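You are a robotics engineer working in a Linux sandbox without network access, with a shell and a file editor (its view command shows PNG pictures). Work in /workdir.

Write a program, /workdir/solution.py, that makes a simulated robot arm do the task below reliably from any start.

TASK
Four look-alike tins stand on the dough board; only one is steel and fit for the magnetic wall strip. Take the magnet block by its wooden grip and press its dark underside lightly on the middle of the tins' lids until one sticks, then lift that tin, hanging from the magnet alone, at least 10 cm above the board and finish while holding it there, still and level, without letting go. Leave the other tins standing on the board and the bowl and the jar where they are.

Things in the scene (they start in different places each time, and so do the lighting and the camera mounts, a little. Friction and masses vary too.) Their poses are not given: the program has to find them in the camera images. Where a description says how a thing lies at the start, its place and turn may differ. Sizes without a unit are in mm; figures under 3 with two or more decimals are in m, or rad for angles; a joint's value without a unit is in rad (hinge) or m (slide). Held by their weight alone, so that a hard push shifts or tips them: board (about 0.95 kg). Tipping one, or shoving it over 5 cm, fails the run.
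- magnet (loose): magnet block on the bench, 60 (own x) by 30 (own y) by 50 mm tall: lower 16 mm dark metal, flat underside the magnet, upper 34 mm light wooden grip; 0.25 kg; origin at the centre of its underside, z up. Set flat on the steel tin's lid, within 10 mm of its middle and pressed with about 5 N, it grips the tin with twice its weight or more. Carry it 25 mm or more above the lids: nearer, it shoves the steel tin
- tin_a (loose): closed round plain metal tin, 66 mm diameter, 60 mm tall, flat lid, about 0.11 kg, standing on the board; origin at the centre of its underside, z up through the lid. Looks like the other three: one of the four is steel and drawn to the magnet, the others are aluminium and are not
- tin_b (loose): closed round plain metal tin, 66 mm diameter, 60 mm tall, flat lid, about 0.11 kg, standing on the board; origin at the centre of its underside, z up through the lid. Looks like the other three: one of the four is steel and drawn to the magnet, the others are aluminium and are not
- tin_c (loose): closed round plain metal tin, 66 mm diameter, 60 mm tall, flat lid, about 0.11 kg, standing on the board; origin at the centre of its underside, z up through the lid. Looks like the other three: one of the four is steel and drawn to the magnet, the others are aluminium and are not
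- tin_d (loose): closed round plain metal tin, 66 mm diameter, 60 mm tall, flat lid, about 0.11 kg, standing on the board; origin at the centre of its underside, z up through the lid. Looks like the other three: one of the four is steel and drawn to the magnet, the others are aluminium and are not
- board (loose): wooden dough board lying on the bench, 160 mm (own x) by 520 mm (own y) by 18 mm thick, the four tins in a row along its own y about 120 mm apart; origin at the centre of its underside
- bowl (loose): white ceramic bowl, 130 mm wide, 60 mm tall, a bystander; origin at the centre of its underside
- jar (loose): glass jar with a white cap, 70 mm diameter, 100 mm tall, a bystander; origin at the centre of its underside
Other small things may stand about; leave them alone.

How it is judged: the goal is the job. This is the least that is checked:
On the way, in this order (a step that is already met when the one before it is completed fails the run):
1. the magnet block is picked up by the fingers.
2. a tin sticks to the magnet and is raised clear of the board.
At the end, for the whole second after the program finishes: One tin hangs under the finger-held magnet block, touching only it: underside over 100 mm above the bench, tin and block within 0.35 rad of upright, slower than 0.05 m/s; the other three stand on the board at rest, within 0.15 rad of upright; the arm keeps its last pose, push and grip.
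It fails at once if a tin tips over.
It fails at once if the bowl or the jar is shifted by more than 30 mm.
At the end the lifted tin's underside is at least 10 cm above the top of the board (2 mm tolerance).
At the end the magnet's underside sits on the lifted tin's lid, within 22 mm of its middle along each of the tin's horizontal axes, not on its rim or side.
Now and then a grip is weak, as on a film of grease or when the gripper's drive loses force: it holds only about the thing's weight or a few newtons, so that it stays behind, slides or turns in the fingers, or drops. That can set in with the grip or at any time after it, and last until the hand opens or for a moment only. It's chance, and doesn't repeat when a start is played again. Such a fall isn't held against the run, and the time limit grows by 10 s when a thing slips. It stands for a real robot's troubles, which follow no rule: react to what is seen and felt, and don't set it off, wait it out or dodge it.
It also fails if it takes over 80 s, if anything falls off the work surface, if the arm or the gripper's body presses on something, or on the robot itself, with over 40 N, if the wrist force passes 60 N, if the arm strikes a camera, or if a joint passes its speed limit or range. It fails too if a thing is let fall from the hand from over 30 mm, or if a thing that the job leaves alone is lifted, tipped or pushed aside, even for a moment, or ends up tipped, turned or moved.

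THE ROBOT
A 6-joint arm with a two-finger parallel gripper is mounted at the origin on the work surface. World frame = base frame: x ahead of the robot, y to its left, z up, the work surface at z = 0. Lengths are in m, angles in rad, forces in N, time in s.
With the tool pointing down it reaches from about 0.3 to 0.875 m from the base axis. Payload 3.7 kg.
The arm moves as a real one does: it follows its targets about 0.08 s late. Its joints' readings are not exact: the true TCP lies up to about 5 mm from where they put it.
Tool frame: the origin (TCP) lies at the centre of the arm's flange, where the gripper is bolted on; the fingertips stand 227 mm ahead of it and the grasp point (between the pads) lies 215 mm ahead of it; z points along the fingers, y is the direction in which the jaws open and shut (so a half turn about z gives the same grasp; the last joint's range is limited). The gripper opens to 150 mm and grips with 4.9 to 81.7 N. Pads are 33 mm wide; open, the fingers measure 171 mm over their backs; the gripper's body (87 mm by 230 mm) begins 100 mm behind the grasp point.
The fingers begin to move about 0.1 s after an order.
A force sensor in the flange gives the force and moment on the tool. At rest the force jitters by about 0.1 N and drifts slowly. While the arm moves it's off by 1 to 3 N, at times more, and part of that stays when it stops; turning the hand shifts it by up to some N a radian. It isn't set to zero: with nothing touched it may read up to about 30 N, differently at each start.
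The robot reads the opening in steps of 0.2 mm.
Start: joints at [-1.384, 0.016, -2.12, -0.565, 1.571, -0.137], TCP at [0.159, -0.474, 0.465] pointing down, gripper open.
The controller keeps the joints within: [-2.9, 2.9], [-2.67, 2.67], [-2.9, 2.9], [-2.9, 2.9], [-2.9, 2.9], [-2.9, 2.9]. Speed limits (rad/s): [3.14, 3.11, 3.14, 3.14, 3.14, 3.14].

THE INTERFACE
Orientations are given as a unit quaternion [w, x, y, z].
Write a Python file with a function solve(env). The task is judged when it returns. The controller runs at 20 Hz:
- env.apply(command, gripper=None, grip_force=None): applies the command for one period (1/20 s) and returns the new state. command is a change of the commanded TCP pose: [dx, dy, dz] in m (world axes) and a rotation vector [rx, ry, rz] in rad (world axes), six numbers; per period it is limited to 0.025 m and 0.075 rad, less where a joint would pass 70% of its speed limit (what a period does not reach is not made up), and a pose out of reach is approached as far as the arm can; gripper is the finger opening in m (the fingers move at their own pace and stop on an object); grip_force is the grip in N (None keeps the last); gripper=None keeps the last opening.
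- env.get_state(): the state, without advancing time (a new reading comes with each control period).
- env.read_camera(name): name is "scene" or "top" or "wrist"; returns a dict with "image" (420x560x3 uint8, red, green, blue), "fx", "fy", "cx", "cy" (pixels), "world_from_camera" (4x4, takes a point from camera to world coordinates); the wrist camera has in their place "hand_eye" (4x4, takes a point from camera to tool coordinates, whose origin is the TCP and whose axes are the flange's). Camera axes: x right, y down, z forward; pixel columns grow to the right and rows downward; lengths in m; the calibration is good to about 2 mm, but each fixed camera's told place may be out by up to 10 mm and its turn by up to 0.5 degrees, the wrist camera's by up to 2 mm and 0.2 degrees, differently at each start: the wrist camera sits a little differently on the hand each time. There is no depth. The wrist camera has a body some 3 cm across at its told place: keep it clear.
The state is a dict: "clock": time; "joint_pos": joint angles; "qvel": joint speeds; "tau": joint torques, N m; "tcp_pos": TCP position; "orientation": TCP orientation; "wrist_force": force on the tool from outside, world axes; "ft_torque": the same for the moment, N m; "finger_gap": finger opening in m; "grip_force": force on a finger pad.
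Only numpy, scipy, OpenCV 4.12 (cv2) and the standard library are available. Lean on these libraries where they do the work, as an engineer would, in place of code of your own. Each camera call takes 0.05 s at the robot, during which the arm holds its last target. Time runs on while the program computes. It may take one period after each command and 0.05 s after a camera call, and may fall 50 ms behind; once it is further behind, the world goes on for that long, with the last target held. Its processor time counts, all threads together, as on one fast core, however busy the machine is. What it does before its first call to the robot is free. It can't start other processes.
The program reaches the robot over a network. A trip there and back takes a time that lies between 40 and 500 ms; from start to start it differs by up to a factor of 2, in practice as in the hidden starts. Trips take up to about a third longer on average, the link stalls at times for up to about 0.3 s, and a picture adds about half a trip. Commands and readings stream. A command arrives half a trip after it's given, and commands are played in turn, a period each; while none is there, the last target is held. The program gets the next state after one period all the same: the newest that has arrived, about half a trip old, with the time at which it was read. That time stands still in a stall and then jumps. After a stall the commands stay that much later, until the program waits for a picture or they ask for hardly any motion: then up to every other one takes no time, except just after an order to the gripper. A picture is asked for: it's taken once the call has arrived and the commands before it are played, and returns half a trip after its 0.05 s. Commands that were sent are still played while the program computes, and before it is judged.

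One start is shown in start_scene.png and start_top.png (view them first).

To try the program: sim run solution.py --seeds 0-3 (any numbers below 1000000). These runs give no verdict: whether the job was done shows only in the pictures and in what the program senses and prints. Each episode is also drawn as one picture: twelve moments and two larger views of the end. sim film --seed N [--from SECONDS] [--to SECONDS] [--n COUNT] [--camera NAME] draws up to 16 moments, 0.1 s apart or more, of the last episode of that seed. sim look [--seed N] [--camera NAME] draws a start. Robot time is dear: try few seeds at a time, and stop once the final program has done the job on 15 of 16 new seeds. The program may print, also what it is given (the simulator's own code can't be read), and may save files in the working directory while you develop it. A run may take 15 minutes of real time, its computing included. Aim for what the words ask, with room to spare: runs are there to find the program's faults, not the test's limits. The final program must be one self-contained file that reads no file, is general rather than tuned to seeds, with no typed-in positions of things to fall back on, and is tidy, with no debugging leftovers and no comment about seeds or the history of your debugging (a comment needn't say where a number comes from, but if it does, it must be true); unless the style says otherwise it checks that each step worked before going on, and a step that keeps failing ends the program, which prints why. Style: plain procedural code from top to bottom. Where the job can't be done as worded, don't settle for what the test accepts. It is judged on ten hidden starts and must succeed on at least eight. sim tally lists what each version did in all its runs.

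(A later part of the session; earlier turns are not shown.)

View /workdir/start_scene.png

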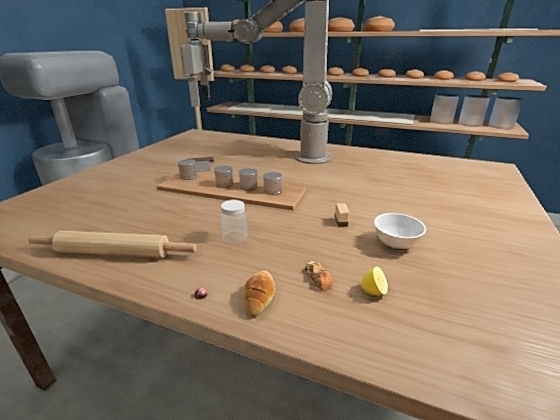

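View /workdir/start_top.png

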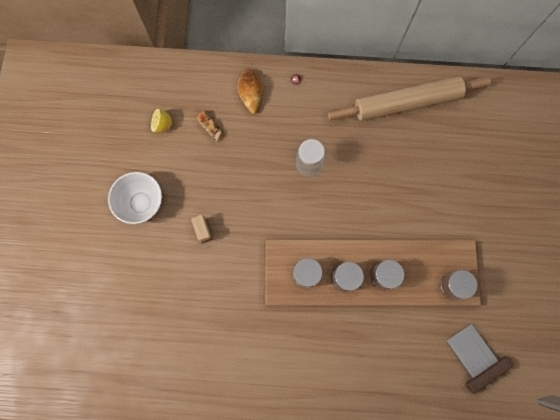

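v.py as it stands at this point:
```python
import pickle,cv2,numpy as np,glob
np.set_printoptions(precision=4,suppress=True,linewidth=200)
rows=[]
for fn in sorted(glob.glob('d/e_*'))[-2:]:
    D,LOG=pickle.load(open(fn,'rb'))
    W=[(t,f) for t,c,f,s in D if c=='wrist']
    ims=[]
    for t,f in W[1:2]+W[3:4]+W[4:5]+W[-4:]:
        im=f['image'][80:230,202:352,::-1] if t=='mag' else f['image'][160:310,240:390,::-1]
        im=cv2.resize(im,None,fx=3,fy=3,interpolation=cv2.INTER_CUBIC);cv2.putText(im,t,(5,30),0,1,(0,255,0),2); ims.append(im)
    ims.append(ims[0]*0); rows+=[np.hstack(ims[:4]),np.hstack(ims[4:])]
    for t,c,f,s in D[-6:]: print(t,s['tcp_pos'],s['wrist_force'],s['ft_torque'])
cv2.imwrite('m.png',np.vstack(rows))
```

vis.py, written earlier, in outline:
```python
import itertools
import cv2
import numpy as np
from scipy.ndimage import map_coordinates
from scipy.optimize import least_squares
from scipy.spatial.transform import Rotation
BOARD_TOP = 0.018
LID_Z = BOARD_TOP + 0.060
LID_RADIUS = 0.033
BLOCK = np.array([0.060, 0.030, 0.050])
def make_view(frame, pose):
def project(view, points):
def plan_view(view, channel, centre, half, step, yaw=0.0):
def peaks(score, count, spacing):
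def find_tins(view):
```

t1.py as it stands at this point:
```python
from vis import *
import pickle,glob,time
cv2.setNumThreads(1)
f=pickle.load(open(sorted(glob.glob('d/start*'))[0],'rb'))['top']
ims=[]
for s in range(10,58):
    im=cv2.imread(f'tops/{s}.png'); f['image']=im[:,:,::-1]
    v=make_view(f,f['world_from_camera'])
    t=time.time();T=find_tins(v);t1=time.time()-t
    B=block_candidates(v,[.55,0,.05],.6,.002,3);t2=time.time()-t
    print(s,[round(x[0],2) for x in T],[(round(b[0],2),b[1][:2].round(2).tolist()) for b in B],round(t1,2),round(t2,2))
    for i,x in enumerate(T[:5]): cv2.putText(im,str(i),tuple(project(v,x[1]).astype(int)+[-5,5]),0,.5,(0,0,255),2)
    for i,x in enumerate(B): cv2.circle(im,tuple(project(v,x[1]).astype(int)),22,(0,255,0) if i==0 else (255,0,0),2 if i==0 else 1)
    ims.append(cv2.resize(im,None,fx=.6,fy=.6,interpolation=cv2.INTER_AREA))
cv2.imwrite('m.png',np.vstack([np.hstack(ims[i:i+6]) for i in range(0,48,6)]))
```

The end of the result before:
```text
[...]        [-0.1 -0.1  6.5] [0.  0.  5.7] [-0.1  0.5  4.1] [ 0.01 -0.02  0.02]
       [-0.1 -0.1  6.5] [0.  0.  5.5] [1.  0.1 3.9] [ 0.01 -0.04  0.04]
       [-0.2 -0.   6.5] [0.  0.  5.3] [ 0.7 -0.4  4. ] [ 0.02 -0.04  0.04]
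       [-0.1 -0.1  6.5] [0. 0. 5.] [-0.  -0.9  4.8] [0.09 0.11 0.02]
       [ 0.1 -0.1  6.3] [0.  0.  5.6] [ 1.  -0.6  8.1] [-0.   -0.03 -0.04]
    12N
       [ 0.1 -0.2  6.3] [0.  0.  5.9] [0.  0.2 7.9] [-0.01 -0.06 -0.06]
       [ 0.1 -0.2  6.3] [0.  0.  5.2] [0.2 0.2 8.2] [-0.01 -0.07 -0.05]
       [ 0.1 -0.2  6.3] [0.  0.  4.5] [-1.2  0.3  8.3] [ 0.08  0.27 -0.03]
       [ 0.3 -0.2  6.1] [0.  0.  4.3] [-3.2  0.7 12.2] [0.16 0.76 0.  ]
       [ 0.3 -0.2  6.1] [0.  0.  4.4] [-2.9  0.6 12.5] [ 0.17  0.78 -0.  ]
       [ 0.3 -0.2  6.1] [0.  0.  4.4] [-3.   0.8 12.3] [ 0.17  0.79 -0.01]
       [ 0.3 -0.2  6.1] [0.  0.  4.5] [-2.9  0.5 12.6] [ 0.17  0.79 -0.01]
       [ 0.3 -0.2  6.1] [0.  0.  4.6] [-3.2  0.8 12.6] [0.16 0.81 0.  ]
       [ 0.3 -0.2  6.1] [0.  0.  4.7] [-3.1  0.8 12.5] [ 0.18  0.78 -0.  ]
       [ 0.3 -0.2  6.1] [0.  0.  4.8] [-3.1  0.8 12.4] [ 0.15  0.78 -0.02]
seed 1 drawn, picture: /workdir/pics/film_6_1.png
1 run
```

```bash
cd /workdir; cat > v.py <<'E'
import pickle,cv2,numpy as np,glob
np.set_printoptions(precision=4,suppress=True,linewidth=200)
D,LOG=pickle.load(open(sorted(glob.glob('d/f_*'))[-1],'rb'))
ims=[]
for t,c,f,s in D[-8:]:
    im=f['image'][160:260,250:350,::-1] if c=='wrist' else f['image'][120:220,190:290,::-1]
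    im=cv2.resize(im,None,fx=4.5,fy=4.5,interpolation=cv2.INTER_CUBIC);cv2.putText(im,t,(5,30),0,1,(0,255,0),2); ims.append(im)
cv2.imwrite('m.png',np.vstack([np.hstack(ims[:4]),np.hstack(ims[4:])]))
E
python3 v.py
```

View /workdir/m.png

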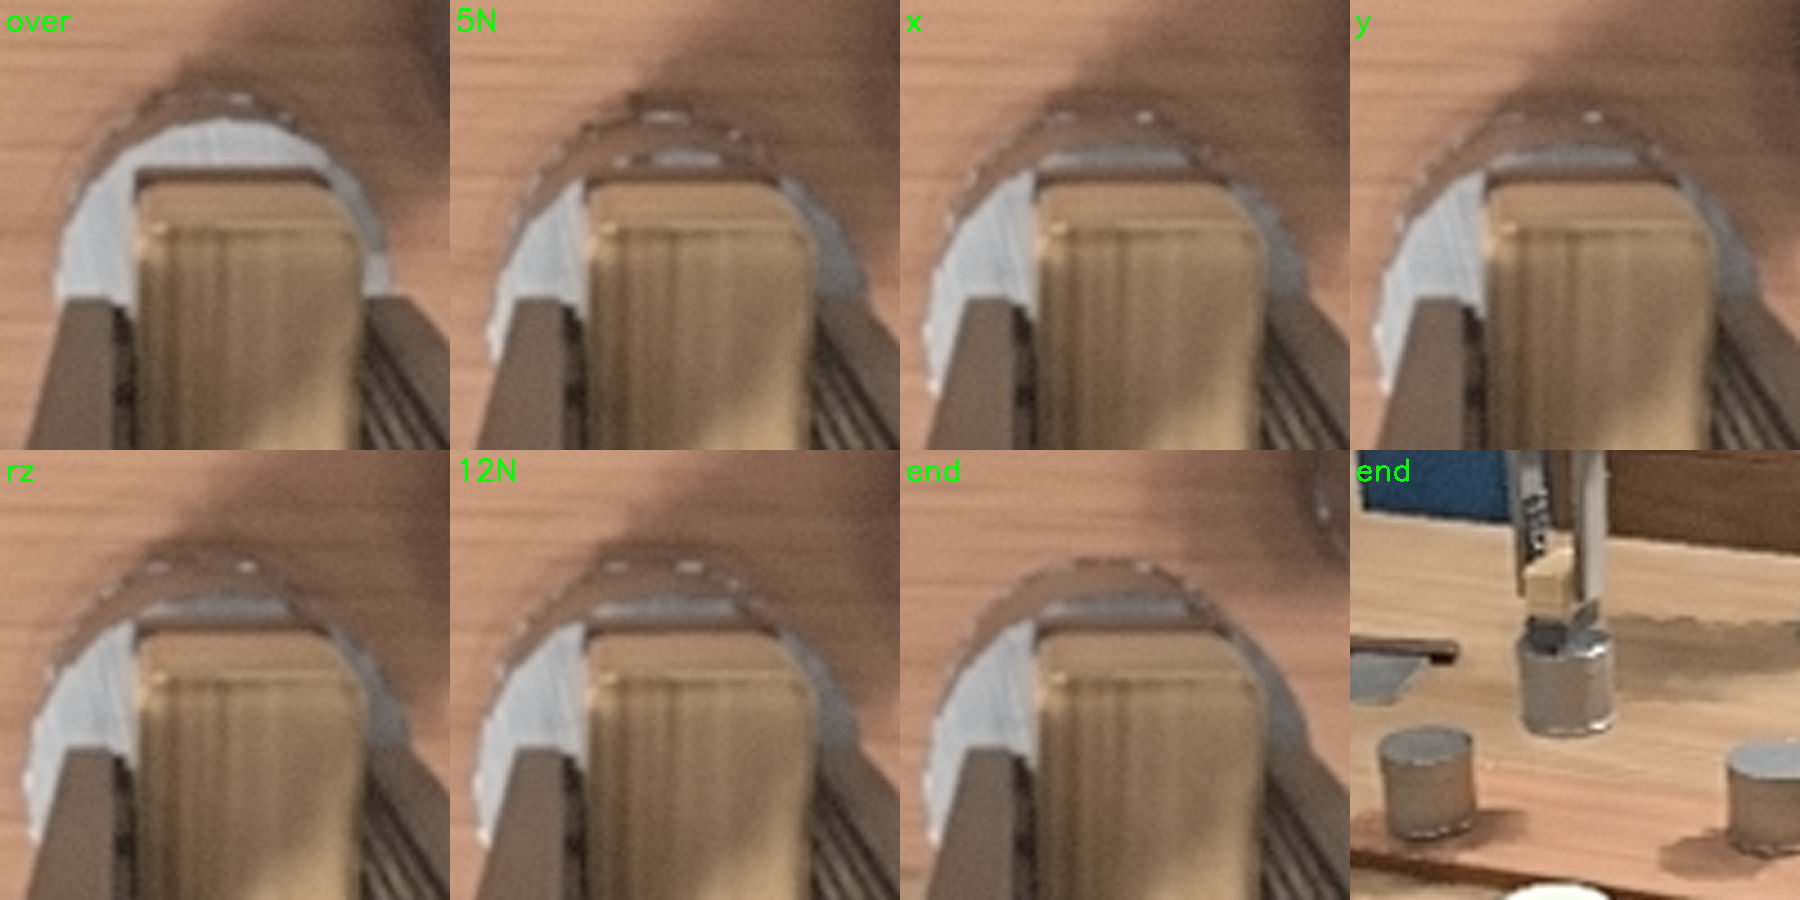

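```bash
cd /workdir; cat > vis.py <<'E'
import itertools

import cv2
import numpy as np
from scipy.ndimage import gaussian_filter1d, map_coordinates
from scipy.optimize import least_squares
from scipy.spatial.transform import Rotation

BOARD_TOP = 0.018
LID_Z = BOARD_TOP + 0.060
LID_RADIUS = 0.033
BLOCK = np.array([0.060, 0.030, 0.050])
METAL_HEIGHT = 0.016
FINGERTIP = 0.227


def make_view(frame, camera_pose):
    """A picture as a projection matrix, a log-brightness image and a greyness image (wood is red, lids are grey)."""
    lens = np.array([[frame["fx"], 0, frame["cx"]], [0, frame["fy"], frame["cy"]], [0, 0, 1]])
    log = np.log(frame["image"].astype(np.float32) + 8)
    return {"matrix": lens @ np.linalg.inv(camera_pose)[:3], "eye": camera_pose[:3, 3],
            "light": log[..., 1].copy(), "grey": log[..., 2] - log[..., 0]}


def project(view, points):
    pixels = points @ view["matrix"][:, :3].T + view["matrix"][:, 3]
    return pixels[..., :2] / pixels[..., 2:]


def plan_view(view, channel, centre, half, step, yaw=0.0):
    """Resample a channel on a level square about `centre`; also return the map from its cells to the world."""
    n = int(half / step)
    c, s = np.cos(yaw) * step, np.sin(yaw) * step
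    to_world = np.array([[c, -s, centre[0] - n * (c - s)], [s, c, centre[1] - n * (s + c)],
                         [0, 0, centre[2]], [0, 0, 1]])
    image = cv2.warpPerspective(view[channel], view["matrix"] @ to_world, (2 * n + 1, 2 * n + 1),
                                flags=cv2.INTER_LINEAR | cv2.WARP_INVERSE_MAP, borderMode=cv2.BORDER_REPLICATE)
    return image, to_world[:3]


def peaks(score, to_world, count, spacing):
    """The `count` best separate places of a score map, as (score, world point)."""
    score, found = score.copy(), []
    for _ in range(count):
        _, value, _, cell = cv2.minMaxLoc(score)
        found.append((value, to_world @ [*cell, 1]))
        cv2.circle(score, cell, spacing, -9, -1)
    return found


def fit_outline(view, channel, outline, guess, reaches):
    """Fit outline(params) -> (points, outward directions) to the places where the channel falls outwards.

    Returns the parameters and the share of the outline that was found in the picture."""
    params = np.array(guess, float)
    for reach in reaches:
        points, outward = outline(params)
        pixels = project(view, points)
        normals = project(view, points + 0.001 * outward) - pixels
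        normals /= np.linalg.norm(normals, axis=1, keepdims=True)
        offsets = np.arange(-reach - 2, reach + 2.1, 0.25)
        samples = pixels[:, None] + offsets[:, None] * normals[:, None]
        profile = map_coordinates(view[channel], [samples[..., 1], samples[..., 0]], order=1, mode="nearest")
        fall = -4 * gaussian_filter1d(profile, 3, order=1)[:, 8:-8]
        edges = pixels + offsets[8:-8][fall.argmax(axis=1), None] * normals

        def miss(p):
            return ((project(view, outline(p)[0]) - edges) * normals).sum(axis=1)

        params = least_squares(miss, params, loss="soft_l1", f_scale=0.4, x_scale="jac", max_nfev=20).x
    return params, np.mean((abs(miss(params)) < 1.2) & (fall.max(axis=1) > 0.025))


def block_candidates(view, centre, half, step, count, yaws):
    """Places near `centre` that look like the block: a light wooden oblong with a dark foot. (score, point, yaw)"""
    a, b = np.round(BLOCK[:2] / 2 / step).astype(int)
    w = round(0.003 / step)
    top, foot = np.add(centre, [0, 0, BLOCK[2]]), np.add(centre, [0, 0, METAL_HEIGHT / 2])
    wood = np.median(view["grey"][:220:4, ::4])

    def four_sides(image, out, width):
        ends, sides = cv2.blur(image, (width, 2 * b - 1)), cv2.blur(image, (2 * a - 1, width))
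        return np.array([np.roll(ends, a + out, 1), np.roll(ends, -a - out, 1),
                         np.roll(sides, b + out, 0), np.roll(sides, -b - out, 0)])

    found = []
    for yaw in yaws:
        light = plan_view(view, "light", top, half, step, yaw)[0]
        colour = cv2.blur(plan_view(view, "grey", top, half, step, yaw)[0], (2 * a - 1, 2 * b - 1))
        base, to_world = plan_view(view, "light", foot, half, step, yaw)
        inside = four_sides(light, -w, 3)
        rim = np.clip(inside - four_sides(light, w, 3), -0.2, 0.3)
        dark = np.clip(inside.mean(axis=0) - four_sides(base, 0, 1).min(axis=0), 0, 1)
        score = rim.mean(axis=0) + rim.min(axis=0) + 0.5 * dark - inside.std(axis=0) - np.maximum(abs(colour - wood) - 0.1, 0)
        found += [(value, point - [0, 0, METAL_HEIGHT / 2], yaw) for value, point in peaks(score, to_world, count, int(a))]
    best = []
    for candidate in sorted(found, key=lambda c: -c[0]):
        if all(np.linalg.norm(candidate[1] - other[1]) > 0.04 for other in best):
            best.append(candidate)
    return best[:count]


def edge(start, end, outward, count=12):
    return np.linspace(start, end, count), np.tile(outward, (count, 1))


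def held_outline(p):
    """Block at x, y, z, pitch in the tool frame"""
    x, y, z = BLOCK[0] / 2, BLOCK[1] / 2, BLOCK[2]
    parts = [edge([-.018, y, z], [.025, y, z], [0, 1, 0],16), edge([-.018, -y, z], [.025, -y, z], [0, -1, 0],16),
             edge([x-.001, -.011, z-.001], [x-.001, .011, z-.001], [1, 0, 0]), edge([x, -.011, METAL_HEIGHT], [x, .011, METAL_HEIGHT], [1, 0, 0])]
    points, outward = map(np.vstack, zip(*parts))
    R = Rotation.from_euler('xy', [np.pi, p[3]]).as_matrix()
    return points @ R.T + p[:3], outward @ R.T
E
cat > t1.py <<'E'
from vis import *
import pickle,glob,time
cv2.setNumThreads(1)
np.set_printoptions(precision=1,suppress=True,linewidth=200)
f=pickle.load(open(sorted(glob.glob('d/start*'))[0],'rb'))['top']
for s in range(10,58):
    im=cv2.imread(f'tops/{s}.png'); f['image']=im[:,:,::-1]
    v=make_view(f,f['world_from_camera'])
    t=time.time()
    B=block_candidates(v,[.5,0,0],.6,.002,2,np.arange(0,np.pi,np.pi/18));t2=time.time()-t
    print(s,[(round(b[0],2),b[1][:2].round(2).tolist()) for b in B],round(t2,2))
for fn in sorted(glob.glob('d/[efp]*')):
    D,LOG=pickle.load(open(fn,'rb')); print(fn)
    for t,c,f,s in D:
        if c!='wrist' or t[:3] in('tin','mag'): continue
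        v=make_view(f,f['hand_eye']);t0=time.time()
        p,q=fit_outline(v,'light',held_outline,[0,0,.2505,0],(6,3,2))
        p2,q2=fit_outline(v,'light',lambda p:held_outline(np.r_[p,.2505,0]),[0,0],(6,3,2))
        print(t,p*1000,round(q,2),p2*1000,round(q2,2),round(time.time()-t0,3))
E
python3 t1.py
```

```text
10 [(1.05, [0.47, 0.37]), (0.59, [0.04, 0.67])] 0.32
11 [(0.87, [0.49, 0.43]), (0.58, [-0.1, 0.03])] 0.34
12 [(0.77, [0.51, 0.42]), (0.63, [0.9, -0.12])] 0.34
13 [(0.88, [0.43, 0.37]), (0.48, [0.84, 0.4])] 0.35
14 [(0.89, [0.53, 0.3]), (0.75, [0.58, -0.16])] 0.34
15 [(0.68, [0.4, 0.4]), (0.66, [0.95, -0.66])] 0.35
16 [(0.93, [0.37, 0.45]), (0.69, [0.84, -0.18])] 0.37
17 [(0.98, [0.58, 0.21]), (0.53, [0.14, 0.74])] 0.36
18 [(0.74, [0.5, 0.35]), (0.59, [0.04, 0.67])] 0.33
19 [(0.76, [0.49, 0.35]), (0.64, [0.88, -0.13])] 0.35
20 [(0.87, [0.39, 0.32]), (0.58, [0.04, 0.36])] 0.37
21 [(0.97, [0.46, 0.33]), (0.56, [0.07, 0.4])] 0.38
22 [(1.07, [0.5, 0.4]), (0.59, [0.85, 0.38])] 0.35
23 [(0.73, [0.5, 0.45]), (0.65, [0.95, -0.68])] 0.36
24 [(1.04, [0.56, 0.32]), (0.58, [1.01, 0.57])] 0.36
25 [(0.99, [0.52, 0.32]), (0.62, [0.84, -0.75])] 0.36
26 [(0.73, [0.45, 0.31]), (0.64, [0.94, -0.67])] 0.34
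27 [(1.08, [0.41, 0.39]), (0.6, [0.96, -0.37])] 0.35
28 [(0.81, [0.46, 0.28]), (0.65, [0.91, -0.44])] 0.34
29 [(1.02, [0.57, 0.36]), (0.58, [0.25, 0.54])] 0.33
30 [(0.87, [0.47, 0.33]), (0.67, [0.87, -0.15])] 0.32
31 [(0.8, [0.33, 0.45]), (0.61, [1.02, -0.57])] 0.33
32 [(0.81, [0.47, 0.29]), (0.57, [1.01, -0.41])] 0.33
33 [(0.95, [0.65, 0.33]), (0.58, [0.48, 0.65])] 0.36
34 [(0.97, [0.44, 0.36]), (0.58, [0.8, -0.72])] 0.34
35 [(0.65, [0.47, 0.24]), (0.57, [-0.12, -0.24])] 0.33
36 [(0.99, [0.49, 0.36]), (0.6, [1.01, -0.28])] 0.31
37 [(1.05, [0.38, 0.24]), (0.55, [0.15, 0.74])] 0.32
38 [(0.83, [0.44, 0.28]), (0.64, [0.86, -0.74])] 0.32
39 [(0.93, [0.34, 0.39]), (0.62, [0.9, -0.11])] 0.31
40 [(0.95, [0.42, 0.28]), (0.55, [0.15, 0.74])] 0.31
41 [(0.99, [0.6, 0.34]), (0.55, [0.96, -0.35])] 0.32
42 [(0.89, [0.43, 0.4]), (0.63, [1.06, -0.59])] 0.35
43 [(0.89, [0.5, 0.28]), (0.58, [-0.05, 0.16])] 0.35
44 [(0.96, [0.51, 0.27]), (0.59, [-0.11, -0.05])] 0.32
45 [(0.98, [0.5, 0.41]), (0.57, [-0.08, 0.09])] 0.31
46 [(1.07, [0.44, 0.43]), (0.59, [-0.08, 0.09])] 0.32
47 [(1.01, [0.41, 0.2]), (0.62, [0.54, 0.09])] 0.32
48 [(0.87, [0.46, 0.24]), (0.62, [0.87, 0.38])] 0.32
49 [(0.75, [0.56, 0.24]), (0.61, [1.02, 0.3])] 0.32
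50 [(0.9, [0.5, 0.44]), (0.67, [0.88, -0.15])] 0.31
51 [(0.91, [0.38, 0.43]), (0.58, [-0.06, 0.13])] 0.32
52 [(0.84, [0.41, 0.39]), (0.72, [0.89, -0.11])] 0.32
53 [(0.82, [0.52, 0.44]), (0.64, [0.91, -0.13])] 0.32
54 [(0.88, [0.4, 0.38]), (0.59, [0.94, -0.66])] 0.33
55 [(0.91, [0.37, 0.32]), (0.58, [-0.05, 0.18])] 0.32
56 [(1.07, [0.46, 0.32]), (0.58, [-0.08, 0.03])] 0.32
57 [(0.8, [0.41, 0.39]), (0.58, [-0.07, 0.12])] 0.32
d/e_1799213902805.pkl
grip [ -2.6   0.2 261.5 -27.5] 0.79 [ 0.5 -1.4] 0.68 0.028
lift [ -3.2  -0.2 264.3 -27.9] 0.66 [ 0.2 -1.2] 0.46 0.02
over0 [ -1.6   0.3 260.1  31.7] 0.77 [-1.1 -0.2] 0.68 0.02
press0 [ -2.1  -0.  262.4  32. ] 0.71 [-1.1 -0.2] 0.66 0.022
up0 [ -2.2   0.2 263.4  33.3] 0.77 [-1.1 -0.5] 0.66 0.022
end [ -2.6   0.3 265.9  36.5] 0.75 [-1.1 -0.1] 0.7 0.022
d/e_1799213913482.pkl
grip [ -2.1  -2.2 255.9 -54.4] 0.8 [ 1.5 -2.9] 0.55 0.022
lift [ -1.8  -2.6 251.3 -65.9] 0.7 [-0.9 -2.8] 0.62 0.023
over0 [ -2.5  -2.  258.2 -48.8] 0.77 [-0.9 -2.6] 0.68 0.022
press0 [ -2.5  -1.9 258.  -49.4] 0.82 [ 0.4 -2.9] 0.48 0.024
up0 [ -2.7  -2.  258.7 -50.1] 0.8 [-0.9 -2.5] 0.77 0.023
over1 [ -2.3  -2.2 256.6 -49.8] 0.77 [-0.7 -2.6] 0.64 0.022
press1 [ -2.5  -2.  258.4 -49. ] 0.79 [-0.7 -2.9] 0.7 0.025
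up1 [ -2.7  -1.9 259.1 -49.5] 0.75 [-0.8 -2.6] 0.64 0.023
over2 [ -0.6  -2.3 246.2 -57. ] 0.79 [-0.5 -2.3] 0.54 0.023
press2 [ -2.4  -2.3 257.  -50. ] 0.8 [-0.5 -2.6] 0.62 0.025
up2 [ -2.1  -2.2 255.5 -50. ] 0.77 [-0.5 -2.5] 0.5 0.024
end [ -2.   -2.1 256.  -47.9] 0.8 [-0.7 -2.5] 0.75 0.024
d/f_1799214018835.pkl
grip [ -1.5  -2.3 255.3 -48.7] 0.8 [ 1.7 -3. ] 0.54 0.026
lift [ -1.6  -2.6 252.6 -60.1] 0.66 [-0.6 -2.8] 0.7 0.024
over [  0.3  -2.3 253.9  34.7] 0.79 [-0.5 -2.5] 0.59 0.025
5N [ -1.9  -2.3 256.8 -50.4] 0.68 [-0.4 -2.8] 0.66 0.024
x [ -0.4  -2.1 259.1  41.4] 0.77 [-0.5 -2.6] 0.59 0.024
y [ -0.6  -2.  260.4  40. ] 0.75 [-0.5 -2.6] 0.7 0.022
rz [ -0.5  -2.1 258.5  35.6] 0.79 [-0.4 -2.8] 0.68 0.022
12N [ -0.7  -2.2 260.4  38.7] 0.73 [-0.5 -2.7] 0.66 0.024
end [ -0.4  -2.2 258.6  39.7] 0.75 [-0.6 -2.8] 0.64 0.023
d/p2.pkl
grip [ -3.9  -2.4 254.8 -54.1] 0.75 [-2.1 -2.8] 0.61 0.024
lift [ -3.9  -2.7 252.5 -62.5] 0.66 [-2.6 -2.8] 0.68 0.024
over0 [ -4.8  -2.  258.5 -56.4] 0.8 [-2.6 -2.7] 0.71 0.025
press0 [ -4.6  -2.1 256.8 -58.9] 0.84 [-2.5 -2.7] 0.73 0.026
up0 [ -4.8  -2.  258.1 -57.6] 0.8 [-2.6 -2.7] 0.73 0.025
over1 [ -5.   -2.  259.1 -59. ] 0.79 [-2.6 -2.6] 0.66 0.027
press1 [ -4.5  -2.3 256.  -60.1] 0.79 [-2.7 -2.6] 0.73 0.025
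up1 [ -4.9  -2.1 258.5 -58.3] 0.79 [-2.7 -2.6] 0.7 0.027
over2 [ -4.5  -2.2 255.7 -60. ] 0.77 [-2.6 -2.4] 0.7 0.027
press2 [ -4.9  -1.9 258.9 -57.5] 0.79 [-2.6 -2.7] 0.68 0.025
up2 [ -4.   -2.1 253.  -61.9] 0.66 [-2.6 -2.5] 0.75 0.026
```

```bash
cd /workdir; cat > t2.py <<'E'
from vis import *
import pickle,glob
import matplotlib; matplotlib.use('Agg'); import matplotlib.pyplot as plt
fig,ax=plt.subplots(2,4,figsize=(20,10))
for k,fn in enumerate(sorted(glob.glob('d/e_*'))):
    D,LOG=pickle.load(open(fn,'rb'))
    for t,c,f,s in D:
        if c!='wrist' or t[:3] in('tin','mag'): continue
        v=make_view(f,f['hand_eye'])
        ax[k,0].plot(range(185,225),v['light'][185:225,292:316].mean(1),label=t)
        ax[k,1].plot(range(185,225),v['grey'][185:225,292:316].mean(1),label=t)
        ax[k,2].plot(range(265,345),v['light'][240:260,265:345].mean(0))
        ax[k,3].plot(range(265,345),v['grey'][240:260,265:345].mean(0))
    ax[k,0].legend()
print(project(v,np.array([[.03,0,.2505],[.03,0,.2345],[.03,0,.2005],[0,-.015,.2005],[0,.015,.2005],[-.03,0,.2005]])))
plt.tight_layout();plt.savefig('m.png',dpi=90)
E
python3 t2.py
```

View /workdir/m.png

```text
Traceback (most recent call last):
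  File "/workdir/t2.py", line 3, in <module>
    import matplotlib; matplotlib.use('Agg'); import matplotlib.pyplot as plt
    ^^^^^^^^^^^^^^^^^
ModuleNotFoundError: No module named 'matplotlib'
```

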